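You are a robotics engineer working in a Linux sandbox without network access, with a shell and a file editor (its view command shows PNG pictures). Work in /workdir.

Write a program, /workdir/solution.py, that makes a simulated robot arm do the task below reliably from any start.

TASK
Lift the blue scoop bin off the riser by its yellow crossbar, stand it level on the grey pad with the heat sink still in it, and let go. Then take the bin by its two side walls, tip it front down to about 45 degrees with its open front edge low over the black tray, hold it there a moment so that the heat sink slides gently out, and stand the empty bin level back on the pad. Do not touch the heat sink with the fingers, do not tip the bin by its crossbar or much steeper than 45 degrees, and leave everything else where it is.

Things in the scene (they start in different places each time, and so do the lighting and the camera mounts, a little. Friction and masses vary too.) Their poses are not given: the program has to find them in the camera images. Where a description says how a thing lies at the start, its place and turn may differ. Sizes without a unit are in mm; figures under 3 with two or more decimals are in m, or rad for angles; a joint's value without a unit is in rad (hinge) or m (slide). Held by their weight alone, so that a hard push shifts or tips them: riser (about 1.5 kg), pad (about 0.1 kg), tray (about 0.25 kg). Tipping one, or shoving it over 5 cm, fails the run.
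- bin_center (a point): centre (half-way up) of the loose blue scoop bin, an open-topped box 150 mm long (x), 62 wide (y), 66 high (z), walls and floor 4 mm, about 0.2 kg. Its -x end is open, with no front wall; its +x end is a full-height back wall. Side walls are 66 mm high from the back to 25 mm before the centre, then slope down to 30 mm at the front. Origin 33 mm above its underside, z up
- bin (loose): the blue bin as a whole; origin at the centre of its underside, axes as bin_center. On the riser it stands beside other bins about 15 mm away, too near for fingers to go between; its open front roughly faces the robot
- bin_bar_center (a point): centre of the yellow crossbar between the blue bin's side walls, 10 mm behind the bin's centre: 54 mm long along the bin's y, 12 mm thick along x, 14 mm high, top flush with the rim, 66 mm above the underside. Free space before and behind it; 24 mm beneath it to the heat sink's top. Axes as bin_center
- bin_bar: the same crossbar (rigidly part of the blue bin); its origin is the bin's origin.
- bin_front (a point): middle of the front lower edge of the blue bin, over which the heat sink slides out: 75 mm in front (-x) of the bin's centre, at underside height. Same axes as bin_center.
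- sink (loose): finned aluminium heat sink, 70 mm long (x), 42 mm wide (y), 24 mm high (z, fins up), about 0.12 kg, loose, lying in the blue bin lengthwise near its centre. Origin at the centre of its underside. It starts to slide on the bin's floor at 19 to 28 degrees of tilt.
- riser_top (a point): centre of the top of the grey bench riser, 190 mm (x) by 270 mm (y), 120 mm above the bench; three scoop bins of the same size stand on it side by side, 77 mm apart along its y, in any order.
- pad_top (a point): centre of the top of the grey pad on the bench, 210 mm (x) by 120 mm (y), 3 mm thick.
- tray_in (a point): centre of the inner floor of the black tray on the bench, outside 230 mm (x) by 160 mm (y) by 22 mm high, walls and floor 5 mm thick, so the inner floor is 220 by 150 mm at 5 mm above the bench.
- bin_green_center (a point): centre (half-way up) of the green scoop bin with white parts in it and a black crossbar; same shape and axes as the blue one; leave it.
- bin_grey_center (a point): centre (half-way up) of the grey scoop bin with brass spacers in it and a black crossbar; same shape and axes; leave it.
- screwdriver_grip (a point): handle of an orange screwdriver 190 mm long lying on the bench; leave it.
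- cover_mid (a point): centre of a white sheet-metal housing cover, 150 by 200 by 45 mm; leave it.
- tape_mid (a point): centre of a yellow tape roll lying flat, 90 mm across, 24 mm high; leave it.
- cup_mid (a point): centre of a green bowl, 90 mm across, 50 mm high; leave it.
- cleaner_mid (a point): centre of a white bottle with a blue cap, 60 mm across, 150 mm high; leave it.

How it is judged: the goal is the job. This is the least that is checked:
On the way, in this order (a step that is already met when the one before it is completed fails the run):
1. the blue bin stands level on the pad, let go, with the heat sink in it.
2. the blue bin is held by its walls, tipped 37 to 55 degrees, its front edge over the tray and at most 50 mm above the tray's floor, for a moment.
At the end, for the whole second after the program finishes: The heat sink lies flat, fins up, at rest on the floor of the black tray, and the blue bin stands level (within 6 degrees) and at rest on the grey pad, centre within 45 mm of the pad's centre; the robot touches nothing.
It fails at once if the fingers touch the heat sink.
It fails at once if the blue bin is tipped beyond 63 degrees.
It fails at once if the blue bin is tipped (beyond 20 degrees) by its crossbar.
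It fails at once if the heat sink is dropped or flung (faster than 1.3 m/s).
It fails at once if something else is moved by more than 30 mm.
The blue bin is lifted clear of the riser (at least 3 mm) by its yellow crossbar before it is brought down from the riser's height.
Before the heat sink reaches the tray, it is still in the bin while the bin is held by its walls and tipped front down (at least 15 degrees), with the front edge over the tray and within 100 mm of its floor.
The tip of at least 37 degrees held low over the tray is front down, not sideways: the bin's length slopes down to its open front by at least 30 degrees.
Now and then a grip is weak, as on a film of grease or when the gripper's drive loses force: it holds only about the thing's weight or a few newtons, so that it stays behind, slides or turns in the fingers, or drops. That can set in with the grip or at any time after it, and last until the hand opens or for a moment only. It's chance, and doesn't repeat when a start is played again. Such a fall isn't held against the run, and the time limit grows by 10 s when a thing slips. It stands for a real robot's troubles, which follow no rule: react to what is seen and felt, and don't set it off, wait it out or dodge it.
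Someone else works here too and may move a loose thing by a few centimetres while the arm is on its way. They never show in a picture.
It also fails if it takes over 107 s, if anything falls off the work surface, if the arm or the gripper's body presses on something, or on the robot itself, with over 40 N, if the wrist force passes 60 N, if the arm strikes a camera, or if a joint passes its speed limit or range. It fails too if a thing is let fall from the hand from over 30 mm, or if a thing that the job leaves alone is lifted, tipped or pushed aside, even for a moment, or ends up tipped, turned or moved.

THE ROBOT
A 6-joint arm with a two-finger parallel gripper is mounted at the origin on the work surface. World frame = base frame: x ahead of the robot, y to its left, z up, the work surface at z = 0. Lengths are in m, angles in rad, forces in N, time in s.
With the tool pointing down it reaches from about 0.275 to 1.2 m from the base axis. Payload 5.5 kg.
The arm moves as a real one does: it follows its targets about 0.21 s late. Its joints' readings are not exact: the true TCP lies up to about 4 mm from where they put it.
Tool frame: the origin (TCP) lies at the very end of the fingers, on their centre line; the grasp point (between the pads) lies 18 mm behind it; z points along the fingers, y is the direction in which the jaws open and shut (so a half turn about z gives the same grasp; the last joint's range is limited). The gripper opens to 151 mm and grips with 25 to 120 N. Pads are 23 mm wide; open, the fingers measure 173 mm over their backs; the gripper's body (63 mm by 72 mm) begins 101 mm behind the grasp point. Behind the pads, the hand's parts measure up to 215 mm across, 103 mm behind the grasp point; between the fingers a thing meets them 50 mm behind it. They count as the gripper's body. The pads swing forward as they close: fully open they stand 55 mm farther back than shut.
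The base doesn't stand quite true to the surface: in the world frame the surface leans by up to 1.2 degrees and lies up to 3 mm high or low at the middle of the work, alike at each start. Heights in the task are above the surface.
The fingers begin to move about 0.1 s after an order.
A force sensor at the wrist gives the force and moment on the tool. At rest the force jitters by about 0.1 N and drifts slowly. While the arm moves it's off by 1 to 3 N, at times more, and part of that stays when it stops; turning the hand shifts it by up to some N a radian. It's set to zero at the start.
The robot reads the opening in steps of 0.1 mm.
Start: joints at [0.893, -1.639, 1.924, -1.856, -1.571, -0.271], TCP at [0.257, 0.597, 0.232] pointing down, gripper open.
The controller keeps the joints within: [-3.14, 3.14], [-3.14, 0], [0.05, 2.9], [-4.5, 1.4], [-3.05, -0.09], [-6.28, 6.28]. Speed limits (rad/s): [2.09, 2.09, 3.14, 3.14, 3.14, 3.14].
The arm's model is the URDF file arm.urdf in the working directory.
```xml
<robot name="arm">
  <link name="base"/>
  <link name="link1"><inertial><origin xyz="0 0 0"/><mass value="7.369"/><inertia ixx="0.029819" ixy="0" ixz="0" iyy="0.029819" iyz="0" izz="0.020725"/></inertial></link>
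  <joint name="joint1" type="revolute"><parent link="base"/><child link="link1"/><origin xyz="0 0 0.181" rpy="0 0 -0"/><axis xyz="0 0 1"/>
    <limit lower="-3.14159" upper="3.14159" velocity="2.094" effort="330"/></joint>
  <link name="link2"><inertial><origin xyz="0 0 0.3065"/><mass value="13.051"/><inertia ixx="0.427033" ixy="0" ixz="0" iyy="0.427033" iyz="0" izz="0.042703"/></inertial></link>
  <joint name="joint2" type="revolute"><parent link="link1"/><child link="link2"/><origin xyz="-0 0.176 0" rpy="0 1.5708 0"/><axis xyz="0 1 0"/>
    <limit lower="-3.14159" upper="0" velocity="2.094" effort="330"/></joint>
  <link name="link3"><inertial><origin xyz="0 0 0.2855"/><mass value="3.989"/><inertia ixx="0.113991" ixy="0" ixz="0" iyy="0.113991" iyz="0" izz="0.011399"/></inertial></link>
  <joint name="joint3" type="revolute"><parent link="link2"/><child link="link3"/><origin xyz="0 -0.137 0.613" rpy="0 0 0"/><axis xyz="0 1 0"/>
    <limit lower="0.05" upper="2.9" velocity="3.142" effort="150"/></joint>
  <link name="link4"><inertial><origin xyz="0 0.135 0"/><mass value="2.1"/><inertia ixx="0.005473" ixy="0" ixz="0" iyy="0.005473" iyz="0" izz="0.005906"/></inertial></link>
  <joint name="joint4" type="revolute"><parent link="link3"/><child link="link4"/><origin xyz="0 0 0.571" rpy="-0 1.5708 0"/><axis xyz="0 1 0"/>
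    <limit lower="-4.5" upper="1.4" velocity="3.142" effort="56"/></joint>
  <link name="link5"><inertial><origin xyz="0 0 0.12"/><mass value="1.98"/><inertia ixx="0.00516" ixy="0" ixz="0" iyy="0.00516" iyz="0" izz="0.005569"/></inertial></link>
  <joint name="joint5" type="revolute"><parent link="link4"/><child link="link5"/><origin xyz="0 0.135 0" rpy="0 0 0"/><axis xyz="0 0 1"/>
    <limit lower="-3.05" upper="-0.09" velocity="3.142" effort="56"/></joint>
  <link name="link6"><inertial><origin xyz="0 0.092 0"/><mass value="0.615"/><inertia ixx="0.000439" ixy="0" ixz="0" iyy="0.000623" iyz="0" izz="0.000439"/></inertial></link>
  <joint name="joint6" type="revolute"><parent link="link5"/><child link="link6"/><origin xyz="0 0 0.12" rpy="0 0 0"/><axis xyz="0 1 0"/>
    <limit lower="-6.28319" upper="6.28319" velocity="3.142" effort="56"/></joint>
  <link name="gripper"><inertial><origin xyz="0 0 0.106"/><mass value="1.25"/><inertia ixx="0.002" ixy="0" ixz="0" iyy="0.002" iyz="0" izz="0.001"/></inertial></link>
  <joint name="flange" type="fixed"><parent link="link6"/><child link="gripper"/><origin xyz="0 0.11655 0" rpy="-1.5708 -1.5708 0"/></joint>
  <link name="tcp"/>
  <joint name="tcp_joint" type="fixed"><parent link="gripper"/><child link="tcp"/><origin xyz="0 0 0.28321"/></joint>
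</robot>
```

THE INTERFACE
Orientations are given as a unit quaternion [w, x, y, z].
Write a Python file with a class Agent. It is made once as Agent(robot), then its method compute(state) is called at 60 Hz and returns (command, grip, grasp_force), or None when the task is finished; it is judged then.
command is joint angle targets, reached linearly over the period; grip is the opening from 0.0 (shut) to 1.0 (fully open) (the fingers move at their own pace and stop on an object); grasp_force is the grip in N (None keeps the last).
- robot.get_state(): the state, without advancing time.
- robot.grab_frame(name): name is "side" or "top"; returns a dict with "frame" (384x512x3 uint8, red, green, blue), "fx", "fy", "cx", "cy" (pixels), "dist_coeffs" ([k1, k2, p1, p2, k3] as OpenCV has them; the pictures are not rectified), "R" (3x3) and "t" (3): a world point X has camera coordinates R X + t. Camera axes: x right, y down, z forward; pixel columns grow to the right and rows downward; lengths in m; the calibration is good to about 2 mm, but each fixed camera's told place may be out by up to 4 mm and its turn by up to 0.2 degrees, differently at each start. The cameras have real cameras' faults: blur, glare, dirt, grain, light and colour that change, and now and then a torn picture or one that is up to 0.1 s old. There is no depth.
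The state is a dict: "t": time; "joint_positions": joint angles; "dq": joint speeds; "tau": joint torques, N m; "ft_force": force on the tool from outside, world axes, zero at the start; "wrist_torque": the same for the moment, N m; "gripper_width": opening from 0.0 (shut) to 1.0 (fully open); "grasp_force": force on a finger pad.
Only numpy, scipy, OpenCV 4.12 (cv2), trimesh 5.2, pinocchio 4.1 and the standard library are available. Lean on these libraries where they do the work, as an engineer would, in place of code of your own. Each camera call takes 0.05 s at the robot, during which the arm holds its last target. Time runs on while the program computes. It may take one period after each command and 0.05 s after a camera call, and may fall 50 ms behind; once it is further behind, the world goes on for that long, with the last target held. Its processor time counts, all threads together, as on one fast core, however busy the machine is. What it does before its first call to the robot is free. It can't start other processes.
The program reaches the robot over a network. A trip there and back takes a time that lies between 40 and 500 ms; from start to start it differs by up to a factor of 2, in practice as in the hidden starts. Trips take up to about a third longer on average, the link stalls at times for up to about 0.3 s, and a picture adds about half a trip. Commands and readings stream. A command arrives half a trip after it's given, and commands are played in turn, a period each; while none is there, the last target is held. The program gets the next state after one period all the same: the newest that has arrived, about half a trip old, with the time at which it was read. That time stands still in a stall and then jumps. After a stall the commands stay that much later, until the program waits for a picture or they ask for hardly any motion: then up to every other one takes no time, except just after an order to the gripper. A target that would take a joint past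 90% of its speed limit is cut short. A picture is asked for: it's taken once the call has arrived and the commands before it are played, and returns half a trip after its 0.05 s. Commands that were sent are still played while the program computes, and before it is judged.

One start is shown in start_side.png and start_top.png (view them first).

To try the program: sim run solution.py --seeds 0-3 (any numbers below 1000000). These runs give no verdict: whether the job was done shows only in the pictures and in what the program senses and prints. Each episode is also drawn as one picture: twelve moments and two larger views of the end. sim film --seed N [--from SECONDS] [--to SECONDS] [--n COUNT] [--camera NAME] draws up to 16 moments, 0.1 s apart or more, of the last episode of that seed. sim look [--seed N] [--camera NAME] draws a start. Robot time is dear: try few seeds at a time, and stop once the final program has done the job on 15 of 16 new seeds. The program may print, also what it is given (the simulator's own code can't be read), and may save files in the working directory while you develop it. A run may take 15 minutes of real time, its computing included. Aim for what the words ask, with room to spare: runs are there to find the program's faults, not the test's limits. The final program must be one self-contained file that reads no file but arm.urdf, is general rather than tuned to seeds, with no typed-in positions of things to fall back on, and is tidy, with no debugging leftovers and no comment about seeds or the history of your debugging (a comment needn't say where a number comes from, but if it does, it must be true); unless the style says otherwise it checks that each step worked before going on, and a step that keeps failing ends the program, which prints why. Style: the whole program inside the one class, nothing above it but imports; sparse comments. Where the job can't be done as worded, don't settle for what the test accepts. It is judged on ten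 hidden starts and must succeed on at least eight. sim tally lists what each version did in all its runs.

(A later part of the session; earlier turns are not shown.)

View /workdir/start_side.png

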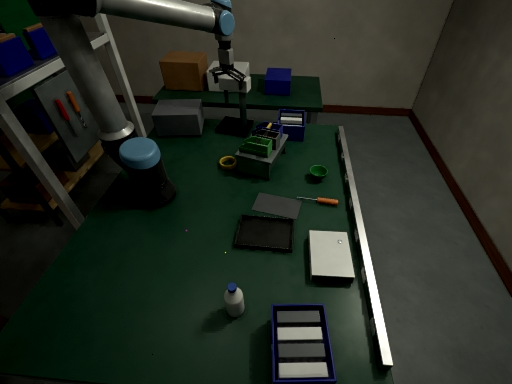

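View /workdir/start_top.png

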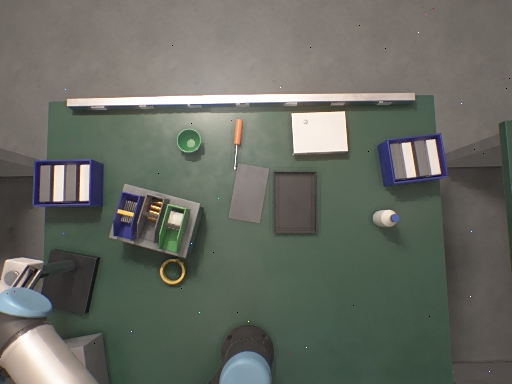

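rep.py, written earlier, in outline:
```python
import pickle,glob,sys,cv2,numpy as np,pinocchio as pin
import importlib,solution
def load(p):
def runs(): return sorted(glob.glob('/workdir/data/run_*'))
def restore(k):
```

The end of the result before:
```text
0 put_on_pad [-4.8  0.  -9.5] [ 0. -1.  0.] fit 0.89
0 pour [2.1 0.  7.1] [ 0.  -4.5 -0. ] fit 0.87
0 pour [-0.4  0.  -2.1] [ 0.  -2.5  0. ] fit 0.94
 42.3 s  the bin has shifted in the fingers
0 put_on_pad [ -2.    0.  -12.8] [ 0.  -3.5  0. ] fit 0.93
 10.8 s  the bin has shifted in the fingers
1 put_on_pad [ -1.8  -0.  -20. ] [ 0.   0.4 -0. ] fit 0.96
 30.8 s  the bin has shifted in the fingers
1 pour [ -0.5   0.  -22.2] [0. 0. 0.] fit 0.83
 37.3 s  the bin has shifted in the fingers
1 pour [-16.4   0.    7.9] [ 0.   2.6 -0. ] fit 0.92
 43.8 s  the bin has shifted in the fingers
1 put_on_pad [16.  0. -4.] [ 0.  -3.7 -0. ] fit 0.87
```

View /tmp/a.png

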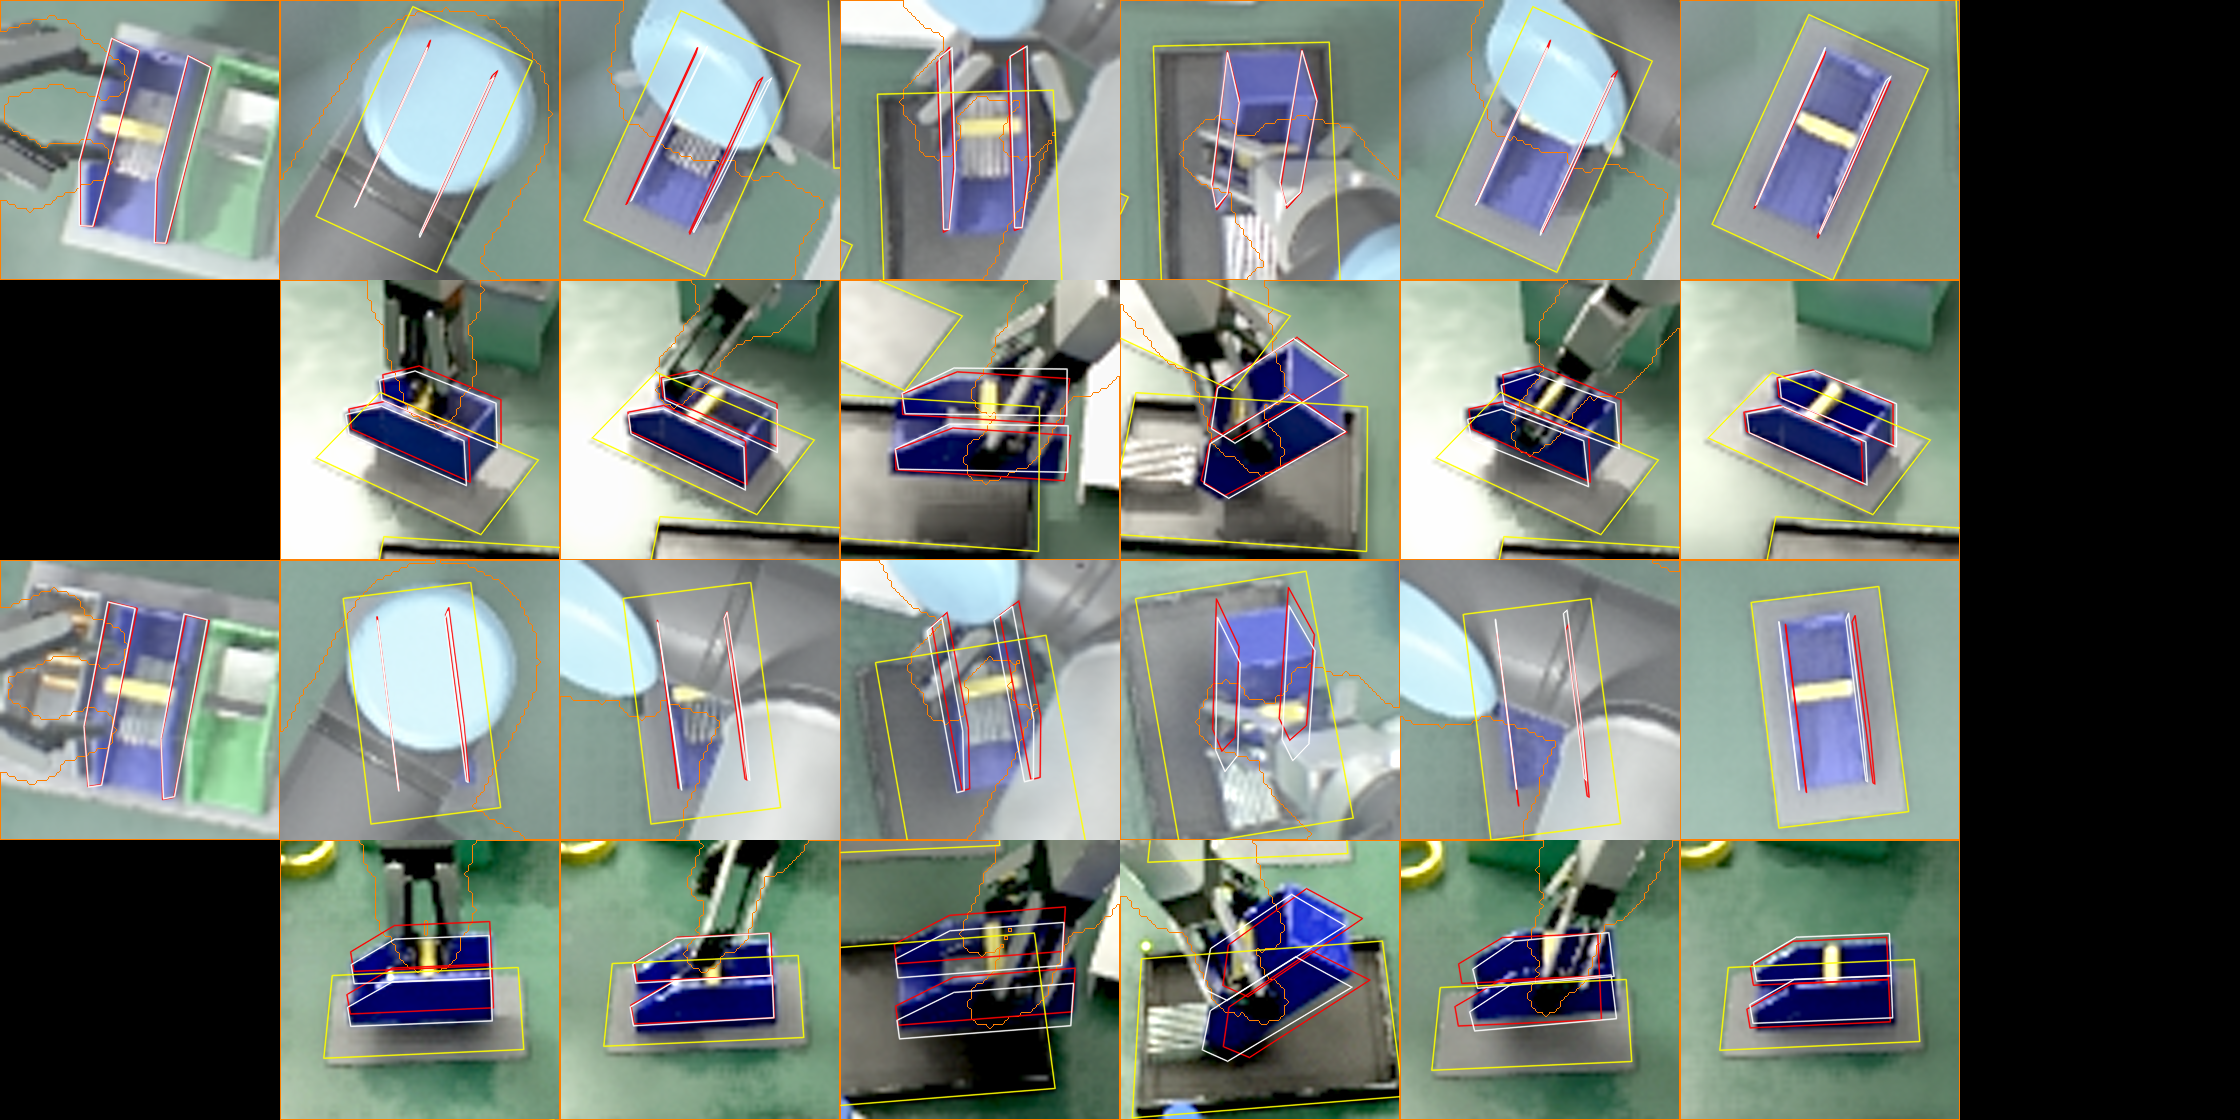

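```bash
cd /workdir; python - <<'E'
from rep import *
L,K,S=load(runs()[0])
for l in L[::20]: print('%.1f'%l[0],l[1:4],((l[4:7]-l[1:4])*1e3).round(0),l[7:10].round(1),l[10:13].round(2),l[13:15].round(1))
E
```

```bash
cd /workdir; cat > ts.py <<'E'
from rep import *
def sc(a,v):
    pts=np.stack(np.meshgrid(np.arange(-.102,.103,.003),np.arange(-.066,.067,.003),.02),-1)[:,:,0]
    px=a.project(v.P,a.placed(a.tray,pts)).astype(np.float32)
    l=cv2.remap(v.light,px,None,cv2.INTER_LINEAR)
    l=cv2.blur(l,(3,3));th=cv2.morphologyEx(l,cv2.MORPH_TOPHAT,np.ones((31,31),np.uint8))
    return cv2.blur(th,(12,12))[5:-5,5:-5].max()
for p in runs():
    L,K,S=load(p)
    if K[-1]['who']=='work':
        a,vs=restore(K[-1]);print('pos %.2f'%sc(a,vs[0]),end=' ')
caps=pickle.load(open(sorted(glob.glob('data/cap*.pkl'))[0],'rb'))
class R:
    def grab_frame(s,n): return f
o=[]
for s in range(80):
    f=dict(caps[0]); f['frame']=cv2.imread(f'looks/top_{s}.png')[...,::-1]
    a=solution.Agent(R());a.state=dict(t=0,gripper_width=1.);a.q=np.array([0.893,-1.639,1.924,-1.856,-1.571,-0.271]);a.survey();o.append((round(float(sc(a,a.top)),2),s))
print(sorted(o)[::-1][:15])
E
python ts.py
```

```text
0.0 [0.254 0.597 0.227] [ 0.  0. -0.] [0. 0. 0.] [-0. -0.  0.] [151.   0.]
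1.3 [0.241 0.566 0.252] [ 13.  30. -25.] [-0.4  0.3 -0.4] [ 0.05 -0.01  0.  ] [151.   0.]
1.6 [0.213 0.5   0.306] [ 30.  71. -58.] [0.8 2.  0.5] [ 0.15 -0.07 -0.01] [151.   0.]
2.0 [0.207 0.486 0.317] [ 10.  24. -19.] [-0.5 -1.3  0.8] [-0.16  0.06 -0.  ] [151.   0.]
2.3 [0.244 0.465 0.308] [-35.  23.   8.] [-1.1  0.8  1. ] [-0.    0.11 -0.  ] [135.6   0. ]
2.6 [0.351 0.402 0.281] [-113.   66.   28.] [-1.3  0.2 -0.2] [ 0.19  0.2  -0.01] [78.  0.]
3.0 [0.476 0.33  0.25 ] [-138.   82.   35.] [ 0.3 -2.2  0.9] [ 0.54 -0.11 -0.  ] [52.  0.]
3.3 [0.547 0.289 0.232] [-89.  54.  23.] [ 2.6 -3.6 -0.7] [ 0.99 -0.17  0.02] [52.  0.]
3.6 [0.555 0.284 0.23 ] [-18.  11.   4.] [-0.1 -0.5 -1.8] [ 1.29 -0.24  0.05] [52.  0.]
4.9 [0.555 0.284 0.23 ] [-0. -0.  0.] [-0.3  0.3 -0.5] [ 1.4  -0.04 -0.03] [52.  0.]
5.2 [0.555 0.284 0.223] [-0. -0.  7.] [-0.2  0.7 -0.7] [ 1.54 -0.05 -0.03] [52.  0.]
5.6 [0.555 0.285 0.22 ] [-2. -1.  3.] [-1.  -1.3  1.2] [ 0.56 -0.08 -0.01] [52.  0.]
5.9 [0.555 0.285 0.199] [-0. -0. 20.] [-0.2 -1.1  0.8] [-0.02 -0.05  0.01] [52.  0.]
6.2 [0.555 0.285 0.168] [ 0.  0. 35.] [-1.3 -0.7  0.5] [-0.   -0.04  0.  ] [52.  0.]
6.6 [0.555 0.285 0.163] [-0. -0. 10.] [-1.4 -0.8 -0.9] [ 0.01 -0.04  0.  ] [52.  0.]
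6.9 [0.555 0.285 0.163] [-0. -0.  0.] [-0.7  0.3  0.3] [ 0.02 -0.04 -0.  ] [52.  0.]
7.2 [0.555 0.285 0.163] [-0.  0.  0.] [-0.5  0.4 -0.2] [ 0.02 -0.04  0.  ] [35.  0.]
7.6 [0.555 0.285 0.163] [0. 0. 0.] [-0.1  0.1  2.4] [ 0.   -0.09 -0.01] [10.3 31.8]
7.9 [0.555 0.285 0.205] [ -0.  -0. -42.] [-0.4  0.5 -3.8] [ 0.02 -0.04 -0.  ] [10.3 30.9]
8.2 [0.554 0.282 0.251] [  0.   3. -53.] [-0.7  0.2 -2.7] [ 0.01 -0.05  0.  ] [10.3 30.9]
8.6 [0.541 0.217 0.251] [14. 64. -6.] [ 0.5  0.9 -3.3] [ 0.25 -0.08 -0.  ] [10.3 31. ]
8.9 [0.511 0.076 0.251] [ 32. 151.  -0.] [ 0.3  0.2 -3.8] [ 0.38 -0.12 -0.01] [10.3 31. ]
9.2 [ 0.484 -0.053  0.251] [ 34. 150.   0.] [-0.5  0.7 -4.5] [ 0.03 -0.07 -0.  ] [10.3 30.9]
9.6 [ 0.474 -0.097  0.244] [15. 63.  7.] [ 0.6 -2.4 -3.2] [-0.32  0.03 -0.  ] [10.3 30.9]
9.9 [ 0.474 -0.097  0.162] [ 2.  8. 86.] [-1.5 -0.4 -2.4] [-0.2   0.02  0.  ] [10.3 30.9]
10.2 [ 0.474 -0.097  0.085] [  1.  -0. 104.] [-2.8  2.1 -2.1] [-0.   -0.05 -0.01] [10.3 30.9]
10.6 [ 0.474 -0.097  0.081] [ 0. -0. 23.] [-0.  -0.7 -4.7] [ 0.02 -0.06  0.  ] [10.3 30.9]
12.0 [ 0.474 -0.097  0.081] [-0.  0. -0.] [-0.3 -0.  -3.6] [ 0.02 -0.05  0.  ] [10.3 30.9]
12.3 [ 0.474 -0.097  0.073] [-0.  0.  7.] [-0.3  0.3 -3.3] [ 0.03 -0.04  0.  ] [10.3 30.9]
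12.7 [ 0.474 -0.097  0.062] [-0.  0. 12.] [-0.4 -0.2 -3.5] [ 0.01 -0.05  0.  ] [10.3 30.9]
13.0 [ 0.474 -0.097  0.062] [-0.  0.  2.] [ 0.2 -0.6 -3.4] [ 0.02 -0.06 -0.  ] [10.3 30.9]
13.3 [ 0.474 -0.097  0.061] [-0.  0.  0.] [-0.2 -0.1 -3.2] [ 0.01 -0.04  0.  ] [10.3 30.9]
13.7 [ 0.474 -0.097  0.06 ] [-0.  0.  1.] [-0.3 -0.1 -3.2] [ 0.01 -0.06  0.01] [10.3 30.9]
14.0 [ 0.474 -0.097  0.059] [-0.  0.  1.] [-0.5  0.2 -2.9] [ 0.03 -0.05 -0.01] [10.3 30.9]
14.3 [ 0.474 -0.097  0.058] [-0.  0.  1.] [-0.4  0.1 -3.1] [ 0.02 -0.04 -0.  ] [10.3 30.9]
14.7 [ 0.474 -0.097  0.057] [-0.  0.  1.] [-0.2  0.  -3.4] [ 0.02 -0.05 -0.  ] [10.3 30.9]
15.0 [ 0.474 -0.097  0.055] [-0.  0.  1.] [-0.4 -0.1 -3.4] [ 0.01 -0.06 -0.  ] [10.3 30.9]
15.3 [ 0.474 -0.097  0.054] [-0.  0.  1.] [-0.5 -0.1 -3.4] [ 0.01 -0.04 -0.  ] [10.3 30.9]
15.7 [ 0.474 -0.097  0.053] [-0.  0.  1.] [ 0.3 -0.2 -3.4] [ 0.01 -0.06 -0.  ] [10.3 30.9]
16.0 [ 0.474 -0.097  0.052] [-0.  0.  1.] [-0.3  0.3 -3.1] [ 0.02 -0.05 -0.  ] [10.3 30.9]
16.3 [ 0.474 -0.097  0.051] [-0.  0.  1.] [-0.2  0.  -3.2] [ 0.02 -0.04 -0.  ] [10.3 30.9]
16.7 [ 0.474 -0.097  0.05 ] [-0.  0.  1.] [-0.3  0.4 -3.2] [ 0.02 -0.05  0.  ] [10.3 30.9]
17.0 [ 0.474 -0.097  0.048] [-0.  0.  1.] [ 0.  -0.3 -3.3] [ 0.01 -0.06  0.  ] [10.3 30.9]
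17.3 [ 0.474 -0.097  0.047] [-0.  0.  1.] [-0.1 -0.1 -3.5] [ 0.02 -0.06  0.  ] [10.3 30.9]
17.7 [ 0.474 -0.097  0.046] [-0.  0.  1.] [-0.6 -0.1 -3.8] [ 0.01 -0.05  0.  ] [10.3 30.9]
18.0 [ 0.474 -0.097  0.045] [-0.  0.  1.] [-0.4  0.5 -1.9] [ 0.11 -0.02 -0.01] [10.3 31.1]
18.3 [ 0.474 -0.097  0.046] [ 0. -0. -0.] [ 0.4 -0.2  4.2] [-0.07 -0.13 -0.  ] [10.3 32. ]
18.7 [ 0.474 -0.097  0.046] [-0.  0. -0.] [-0.1 -0.1  0.1] [ 0.01 -0.06 -0.  ] [52.  0.]
19.0 [ 0.474 -0.097  0.063] [  0.  -0. -18.] [-0.2 -0.1 -0.1] [-0.01 -0.05  0.01] [52.  0.]
19.3 [ 0.474 -0.097  0.16 ] [ -0.   0. -98.] [-0.4 -0.7 -4. ] [ 0.01 -0.04  0.  ] [52.  0.]
19.7 [ 0.474 -0.097  0.228] [  1.  -1. -82.] [-0.5  1.  -1.9] [-0.01 -0.06  0.  ] [52.  0.]
20.0 [ 0.474 -0.097  0.23 ] [  1.  -1. -11.] [0.  0.3 0.5] [ 0.01 -0.04 -0.  ] [52.  0.]
20.3 [ 0.473 -0.097  0.23 ] [ 1. -1. -0.] [-0.1 -0.3 -0. ] [-0.01 -0.04  0.  ] [91.1  0. ]
20.7 [ 0.47  -0.095  0.23 ] [ 3. -1. -0.] [ 0.2 -0.  -1.1] [ 0.05 -0.16 -0.01] [92.  0.]
21.0 [ 0.467 -0.094  0.23 ] [ 4. -2. -0.] [-0.9  0.5 -0.4] [ 0.08 -0.54 -0.01] [92.  0.]
21.3 [ 0.464 -0.093  0.23 ] [ 3. -1. -0.] [ 1.  -0.6  0.3] [-0.13 -0.99 -0.01] [92.  0.]
21.7 [ 0.463 -0.092  0.23 ] [ 1. -1.  0.] [ 0.2 -0.3 -0.3] [-0.44 -1.23 -0.  ] [92.  0.]
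22.0 [ 0.463 -0.092  0.177] [ 0. -0. 52.] [ 0.1 -0.4  0.8] [-0.58 -1.24  0.02] [92.  0.]
22.3 [ 0.463 -0.092  0.107] [ 1. -0. 81.] [2.2 0.4 1. ] [-0.58 -1.26  0.01] [92.  0.]
22.7 [ 0.463 -0.092  0.104] [ 0. -0. 14.] [ 0.  -1.3 -1.8] [-0.64 -1.37  0.01] [92.  0.]
24.6 [ 0.463 -0.094  0.101] [-0.  2.  3.] [ 0.3 -1.  -0.3] [-0.6  -1.28  0.02] [92.  0.]
25.0 [ 0.464 -0.098  0.093] [-1.  4.  9.] [ 0.1 -0.9 -0.4] [-0.58 -1.26 -0.01] [92.  0.]
25.3 [ 0.464 -0.098  0.066] [-0.  0. 27.] [ 0.2 -0.9  0.3] [-0.61 -1.24  0.02] [92.  0.]
25.6 [ 0.464 -0.098  0.028] [ 0. -0. 42.] [-0.2 -0.8 -0.3] [-0.62 -1.24  0.02] [92.  0.]
26.0 [ 0.464 -0.098  0.019] [ 0. -0. 15.] [-0.6 -0.5 -0.4] [-0.66 -1.29  0.01] [92.  0.]
26.3 [ 0.464 -0.098  0.019] [-0.  0.  1.] [ 0.3 -0.9 -1. ] [-0.65 -1.27  0.02] [92.  0.]
26.6 [ 0.464 -0.098  0.019] [0. 0. 0.] [ 0.1 -1.  -0.8] [-0.65 -1.27  0.02] [84.3  0. ]
26.9 [ 0.464 -0.098  0.019] [ 0. -0.  0.] [ 0.5 -0.7  7.9] [-0.04 -0.04 -0.04] [61.5 47.6]
27.3 [ 0.464 -0.098  0.03 ] [  0.  -0. -10.] [ 0.4 -0.7  7.9] [-0.04 -0.02 -0.04] [61.5 47.6]
27.6 [ 0.465 -0.099  0.076] [ -1.   1. -50.] [-0.4 -0.4 -4.3] [-0.92 -1.83  0.01] [61.3 48.1]
28.0 [ 0.492 -0.134  0.076] [-27.  36. -10.] [ 0.2 -1.1 -2.9] [-0.77 -1.56  0.01] [61.3 48.1]
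28.3 [ 0.558 -0.221  0.076] [-75.  98.  -0.] [-1.5  0.9 -3.6] [-0.58 -1.57 -0.04] [61.3 48.1]
28.4 [ 0.608 -0.287  0.076] [-110.  144.   -0.] [-3.  -0.8 -1.9] [-0.53 -1.66 -0.03] [61.3 48.1]
29.0 [ 0.615 -0.296  0.076] [-42.  55.  -0.] [ 2.2  2.  -2.8] [-0.12 -1.81 -0.04] [61.3 48.1]
29.3 [ 0.615 -0.296  0.076] [-7.  9. -0.] [-0.6 -2.  -2.6] [-0.19 -2.07  0.08] [61.3 48.1]
31.2 [ 0.615 -0.296  0.076] [-0.  0. -0.] [ 0.3 -0.1 -3.8] [ 0.03 -1.93 -0.  ] [61.3 48.1]
31.5 [ 0.614 -0.296  0.071] [1. 0. 4.] [ 0.2 -0.3 -3.5] [ 0.01 -1.95  0.  ] [61.3 48.1]
31.8 [ 0.611 -0.296  0.061] [ 3.  0. 11.] [ 1.3  0.1 -3.5] [ 0.02 -1.78  0.  ] [61.3 48.1]
32.2 [ 0.609 -0.296  0.054] [3. 0. 7.] [-0.  -0.1 -2.6] [-0.   -1.19  0.  ] [61.3 48.1]
32.5 [ 0.609 -0.296  0.054] [0. 0. 1.] [ 0.3  0.3 -3.2] [-0.01 -0.87  0.  ] [61.3 48.1]
32.8 [ 0.608 -0.296  0.056] [ 1.  0. -2.] [ 0.7 -0.9 -2.7] [-0.01 -0.99 -0.  ] [61.3 48.2]
33.2 [ 0.606 -0.296  0.059] [ 2.  0. -4.] [ 1.3 -0.  -2.1] [-0.   -0.69 -0.  ] [61.3 48.1]
33.5 [ 0.602 -0.296  0.065] [ 4.  0. -6.] [ 0.5  0.5 -2.1] [-0.02 -0.48 -0.01] [61.3 48. ]
33.8 [ 0.597 -0.296  0.071] [ 6.  0. -7.] [ 1.9 -1.  -1. ] [-0.02 -0.15 -0.01] [61.3 48. ]
34.2 [ 0.591 -0.296  0.076] [ 6.  0. -7.] [ 0.3 -1.  -1.4] [-0.02  0.25 -0.02] [61.3 48. ]
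34.5 [ 0.586 -0.296  0.08 ] [ 5.  0. -5.] [ 0.6 -0.6 -1.5] [-0.02  0.68 -0.01] [61.3 48. ]
34.8 [ 0.583 -0.296  0.082] [ 3.  0. -3.] [ 0.3  0.2 -1.4] [-0.03  1.02 -0.01] [61.3 48. ]
35.2 [ 0.583 -0.296  0.083] [ 1.  0. -1.] [ 0.9 -0.9 -2.1] [-0.05  1.23 -0.  ] [61.3 48. ]
35.5 [ 0.583 -0.296  0.083] [-0.  0. -0.] [ 0.3 -0.9 -1.9] [-0.04  1.28 -0.02] [61.3 48. ]
37.1 [ 0.583 -0.296  0.083] [-0.  0. -0.] [ 0.4 -0.8 -1.7] [-0.04  1.29 -0.02] [61.3 48. ]
37.5 [ 0.589 -0.296  0.083] [-7.  0. -0.] [ 0.3 -0.8 -1.9] [-0.04  1.3  -0.01] [61.3 48. ]
37.8 [ 0.61  -0.296  0.083] [-22.  -0.  -0.] [-0.2 -0.2 -1.7] [-0.03  1.34 -0.01] [61.3 48. ]
38.1 [ 0.637 -0.296  0.083] [-30.  -0.  -0.] [-0.4 -0.3 -1.7] [-0.05  1.3  -0.01] [61.3 48. ]
38.5 [ 0.654 -0.295  0.083] [-22.  -0.  -0.] [ 0.4  0.1 -1.2] [-0.03  1.26 -0.01] [61.3 48. ]
38.8 [ 0.658 -0.295  0.083] [-6.  0. -0.] [ 0.5  0.1 -1.7] [-0.03  1.24 -0.01] [61.3 48. ]
39.1 [ 0.658 -0.295  0.118] [ -1.   0. -35.] [ 0.3  0.4 -2.5] [-0.02  1.32 -0.  ] [61.3 48. ]
39.5 [ 0.649 -0.295  0.115] [ 9.  0. -5.] [-1.5  0.3 -0.3] [-0.03  1.24 -0.01] [61.3 48. ]
39.8 [ 0.624 -0.296  0.09 ] [26.  0. 23.] [-3.  -1.9 -1.6] [-0.02  0.88 -0.01] [61.3 48. ]
40.1 [ 0.615 -0.296  0.081] [12.  0. 10.] [ 0.7 -0.6 -2.5] [-0.04 -0.98 -0.  ] [61.3 48. ]
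40.5 [ 0.611 -0.29   0.076] [ 5. -6.  5.] [ 1.6 -0.7 -1.8] [ 0.01 -1.69  0.  ] [61.3 48. ]
40.8 [ 0.566 -0.23   0.076] [ 45. -60.   0.] [ 0.8 -1.3 -2. ] [-0.16 -1.85  0.08] [61.3 48. ]
41.1 [ 0.498 -0.139  0.076] [  75. -100.    0.] [-0.8 -1.  -1.9] [-0.33 -1.83  0.06] [61.3 48. ]
41.5 [ 0.464 -0.094  0.076] [ 45. -60.   0.] [ 0.9  1.3 -4.3] [-0.4  -1.54 -0.02] [61.3 47.9]
41.8 [ 0.463 -0.092  0.055] [ 6. -8. 21.] [-1.3 -0.3 -2.9] [-0.54 -1.41 -0.03] [61.3 47.9]
42.1 [ 0.463 -0.092  0.054] [ 0. -0.  6.] [ 0.8 -0.7 -3. ] [-0.74 -1.6   0.01] [61.3 47.9]
43.8 [ 0.466 -0.093  0.063] [-3.  1. -9.] [ 0.3 -0.8 -2. ] [-0.73 -1.56  0.02] [61.3 47.9]
44.1 [ 0.467 -0.094  0.065] [-2.  1. -5.] [ 1.  -0.5 -1.5] [-0.8  -1.71  0.02] [61.3 48. ]
44.5 [ 0.467 -0.094  0.052] [-0.  0. 13.] [ 0.  -0.2 -2.5] [-0.81 -1.73  0.02] [61.3 48. ]
44.8 [ 0.467 -0.094  0.043] [ 0. -0. 15.] [-0.1 -0.4 -2.7] [-0.82 -1.74  0.02] [61.3 48. ]
45.1 [ 0.467 -0.094  0.043] [-0.  0.  3.] [ 0.2 -1.1 -2.5] [-0.84 -1.77  0.02] [61.3 48. ]
45.5 [ 0.467 -0.094  0.043] [-0.  0.  0.] [ 0.1 -1.  -2.6] [-0.82 -1.75  0.01] [61.3 48. ]
45.8 [ 0.467 -0.094  0.041] [-0.  0.  1.] [ 0.1 -0.9 -2.2] [-0.82 -1.75  0.03] [61.3 48. ]
46.1 [ 0.467 -0.094  0.04 ] [-0.  0.  1.] [ 0.1 -1.  -2.2] [-0.82 -1.74  0.01] [61.3 48. ]
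46.4 [ 0.467 -0.094  0.039] [-0.  0.  1.] [ 0.3 -0.6 -2.6] [-0.82 -1.75  0.02] [61.3 48. ]
46.8 [ 0.467 -0.094  0.038] [-0.  0.  1.] [ 0.3 -0.7 -2.4] [-0.82 -1.75  0.02] [61.3 48. ]
47.1 [ 0.467 -0.094  0.037] [-0.  0.  1.] [ 0.3 -0.7 -2.2] [-0.82 -1.75  0.01] [61.3 48. ]
47.5 [ 0.467 -0.094  0.036] [-0.  0.  1.] [ 0.3 -0.7 -2. ] [-0.81 -1.75  0.02] [61.3 48. ]
47.8 [ 0.467 -0.094  0.035] [-0.  0.  1.] [ 0.2 -0.8 -2.2] [-0.82 -1.74  0.02] [61.3 48. ]
48.1 [ 0.467 -0.094  0.034] [-0.  0.  1.] [ 0.3 -0.8 -2.4] [-0.82 -1.74  0.02] [61.3 48. ]
48.5 [ 0.467 -0.094  0.033] [-0.  0.  1.] [ 0.5 -0.7 -2.4] [-0.82 -1.75  0.02] [61.3 48. ]
48.8 [ 0.467 -0.094  0.032] [-0.  0.  1.] [ 0.3 -0.5 -2.4] [-0.82 -1.76  0.01] [61.3 48. ]
49.1 [ 0.467 -0.094  0.031] [-0.  0.  1.] [ 0.5 -0.7 -2. ] [-0.81 -1.74  0.02] [61.3 48. ]
49.5 [ 0.467 -0.094  0.03 ] [-0.  0.  1.] [ 0.5 -0.7 -1.9] [-0.81 -1.75  0.02] [61.3 48. ]
49.8 [ 0.467 -0.094  0.029] [-0.  0.  1.] [ 0.4 -0.7 -2.2] [-0.82 -1.75  0.02] [61.3 48. ]
50.1 [ 0.467 -0.094  0.028] [-0.  0.  1.] [ 0.8 -0.7 -2.1] [-0.82 -1.76  0.01] [61.3 48. ]
50.4 [ 0.467 -0.094  0.027] [-0.  0.  1.] [ 0.6 -0.6 -2.2] [-0.82 -1.75  0.01] [61.3 48. ]
50.7 [ 0.467 -0.094  0.026] [-0.  0.  1.] [ 0.4 -0.7 -2.1] [-0.82 -1.76  0.02] [61.3 48. ]
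51.1 [ 0.467 -0.094  0.025] [-0.  0.  1.] [ 0.1 -1.  -2.3] [-0.82 -1.74  0.02] [61.3 48. ]
51.5 [ 0.467 -0.094  0.024] [-0.  0.  1.] [ 0.4 -0.5 -2.5] [-0.82 -1.75  0.01] [61.3 48. ]
51.8 [ 0.467 -0.094  0.023] [-0.  0.  1.] [ 0.5 -0.7 -2.4] [-0.83 -1.76  0.02] [61.3 48. ]
52.1 [ 0.467 -0.094  0.024] [ 0. -0. -0.] [-0.8 -0.1  4.5] [-0.24 -0.54 -0.  ] [61.3 48.2]
52.5 [ 0.467 -0.094  0.024] [ 0.  0. -0.] [ 0.3 -1.2 -0.3] [-0.68 -1.43  0.02] [90.4  0. ]
52.8 [ 0.467 -0.094  0.025] [-0. -0. -1.] [ 0.4 -1.  -0.9] [-0.69 -1.43  0.02] [92.  0.]
53.1 [ 0.467 -0.094  0.085] [ -0.   0. -59.] [-0.2 -0.8 -0.9] [-0.69 -1.49  0.01] [92.  0.]
53.5 [ 0.467 -0.094  0.218] [   0.   -0. -142.] [-1.3 -1.2  0.4] [-0.72 -1.53  0.02] [92.  0.]
53.8 [ 0.467 -0.094  0.308] [   2.   -1. -112.] [ 1.  -1.4 -0.6] [-0.66 -1.42  0.02] [92.  0.]
54.1 [ 0.466 -0.093  0.317] [  1.  -1. -22.] [ 1.3 -3.   2.3] [-0.6  -1.31  0.02] [92.  0.]
54.5 [ 0.456 -0.07   0.317] [ 11. -24.  -1.] [ 0.9 -0.5 -0.7] [-0.71 -1.45  0.03] [92.  0.]
54.8 [0.421 0.007 0.317] [ 36. -80.  -0.] [ 0.2 -1.8 -0.3] [-0.77 -1.49  0.08] [92.  0.]
55.1 [0.366 0.131 0.317] [  61. -133.    0.] [ 1.5 -3.9 -0.8] [-0.57 -1.41  0.06] [92.  0.]
55.5 [0.303 0.272 0.317] [  73. -155.    0.] [ 0.2 -1.4  2.2] [-0.19 -1.15  0.02] [92.  0.]
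55.8 [0.249 0.393 0.317] [  66. -138.   -0.] [-1.7  2.2 -1.8] [ 0.11 -0.7  -0.01] [92.  0.]
56.1 [0.216 0.465 0.317] [ 43. -89.  -0.] [-1.3  1.8  0.3] [ 0.31 -0.2  -0.03] [92.  0.]
56.5 [0.207 0.486 0.317] [ 15. -32.  -0.] [-1.9 -0.2  0.4] [ 0.17  0.01 -0.  ] [92.  0.]
56.8 [0.207 0.486 0.317] [ 1. -3. -0.] [-0.1 -0.6  0.3] [0.08 0.05 0.01] [92.  0.]
```

```text
pos 0.76 pos 0.56 [(0.17, 65), (0.16, 53), (0.16, 52), (0.15, 34), (0.15, 12), (0.14, 76), (0.14, 69), (0.14, 8), (0.13, 16), (0.13, 9), (0.12, 75), (0.12, 68), (0.12, 42), (0.12, 39), (0.11, 20)]
```

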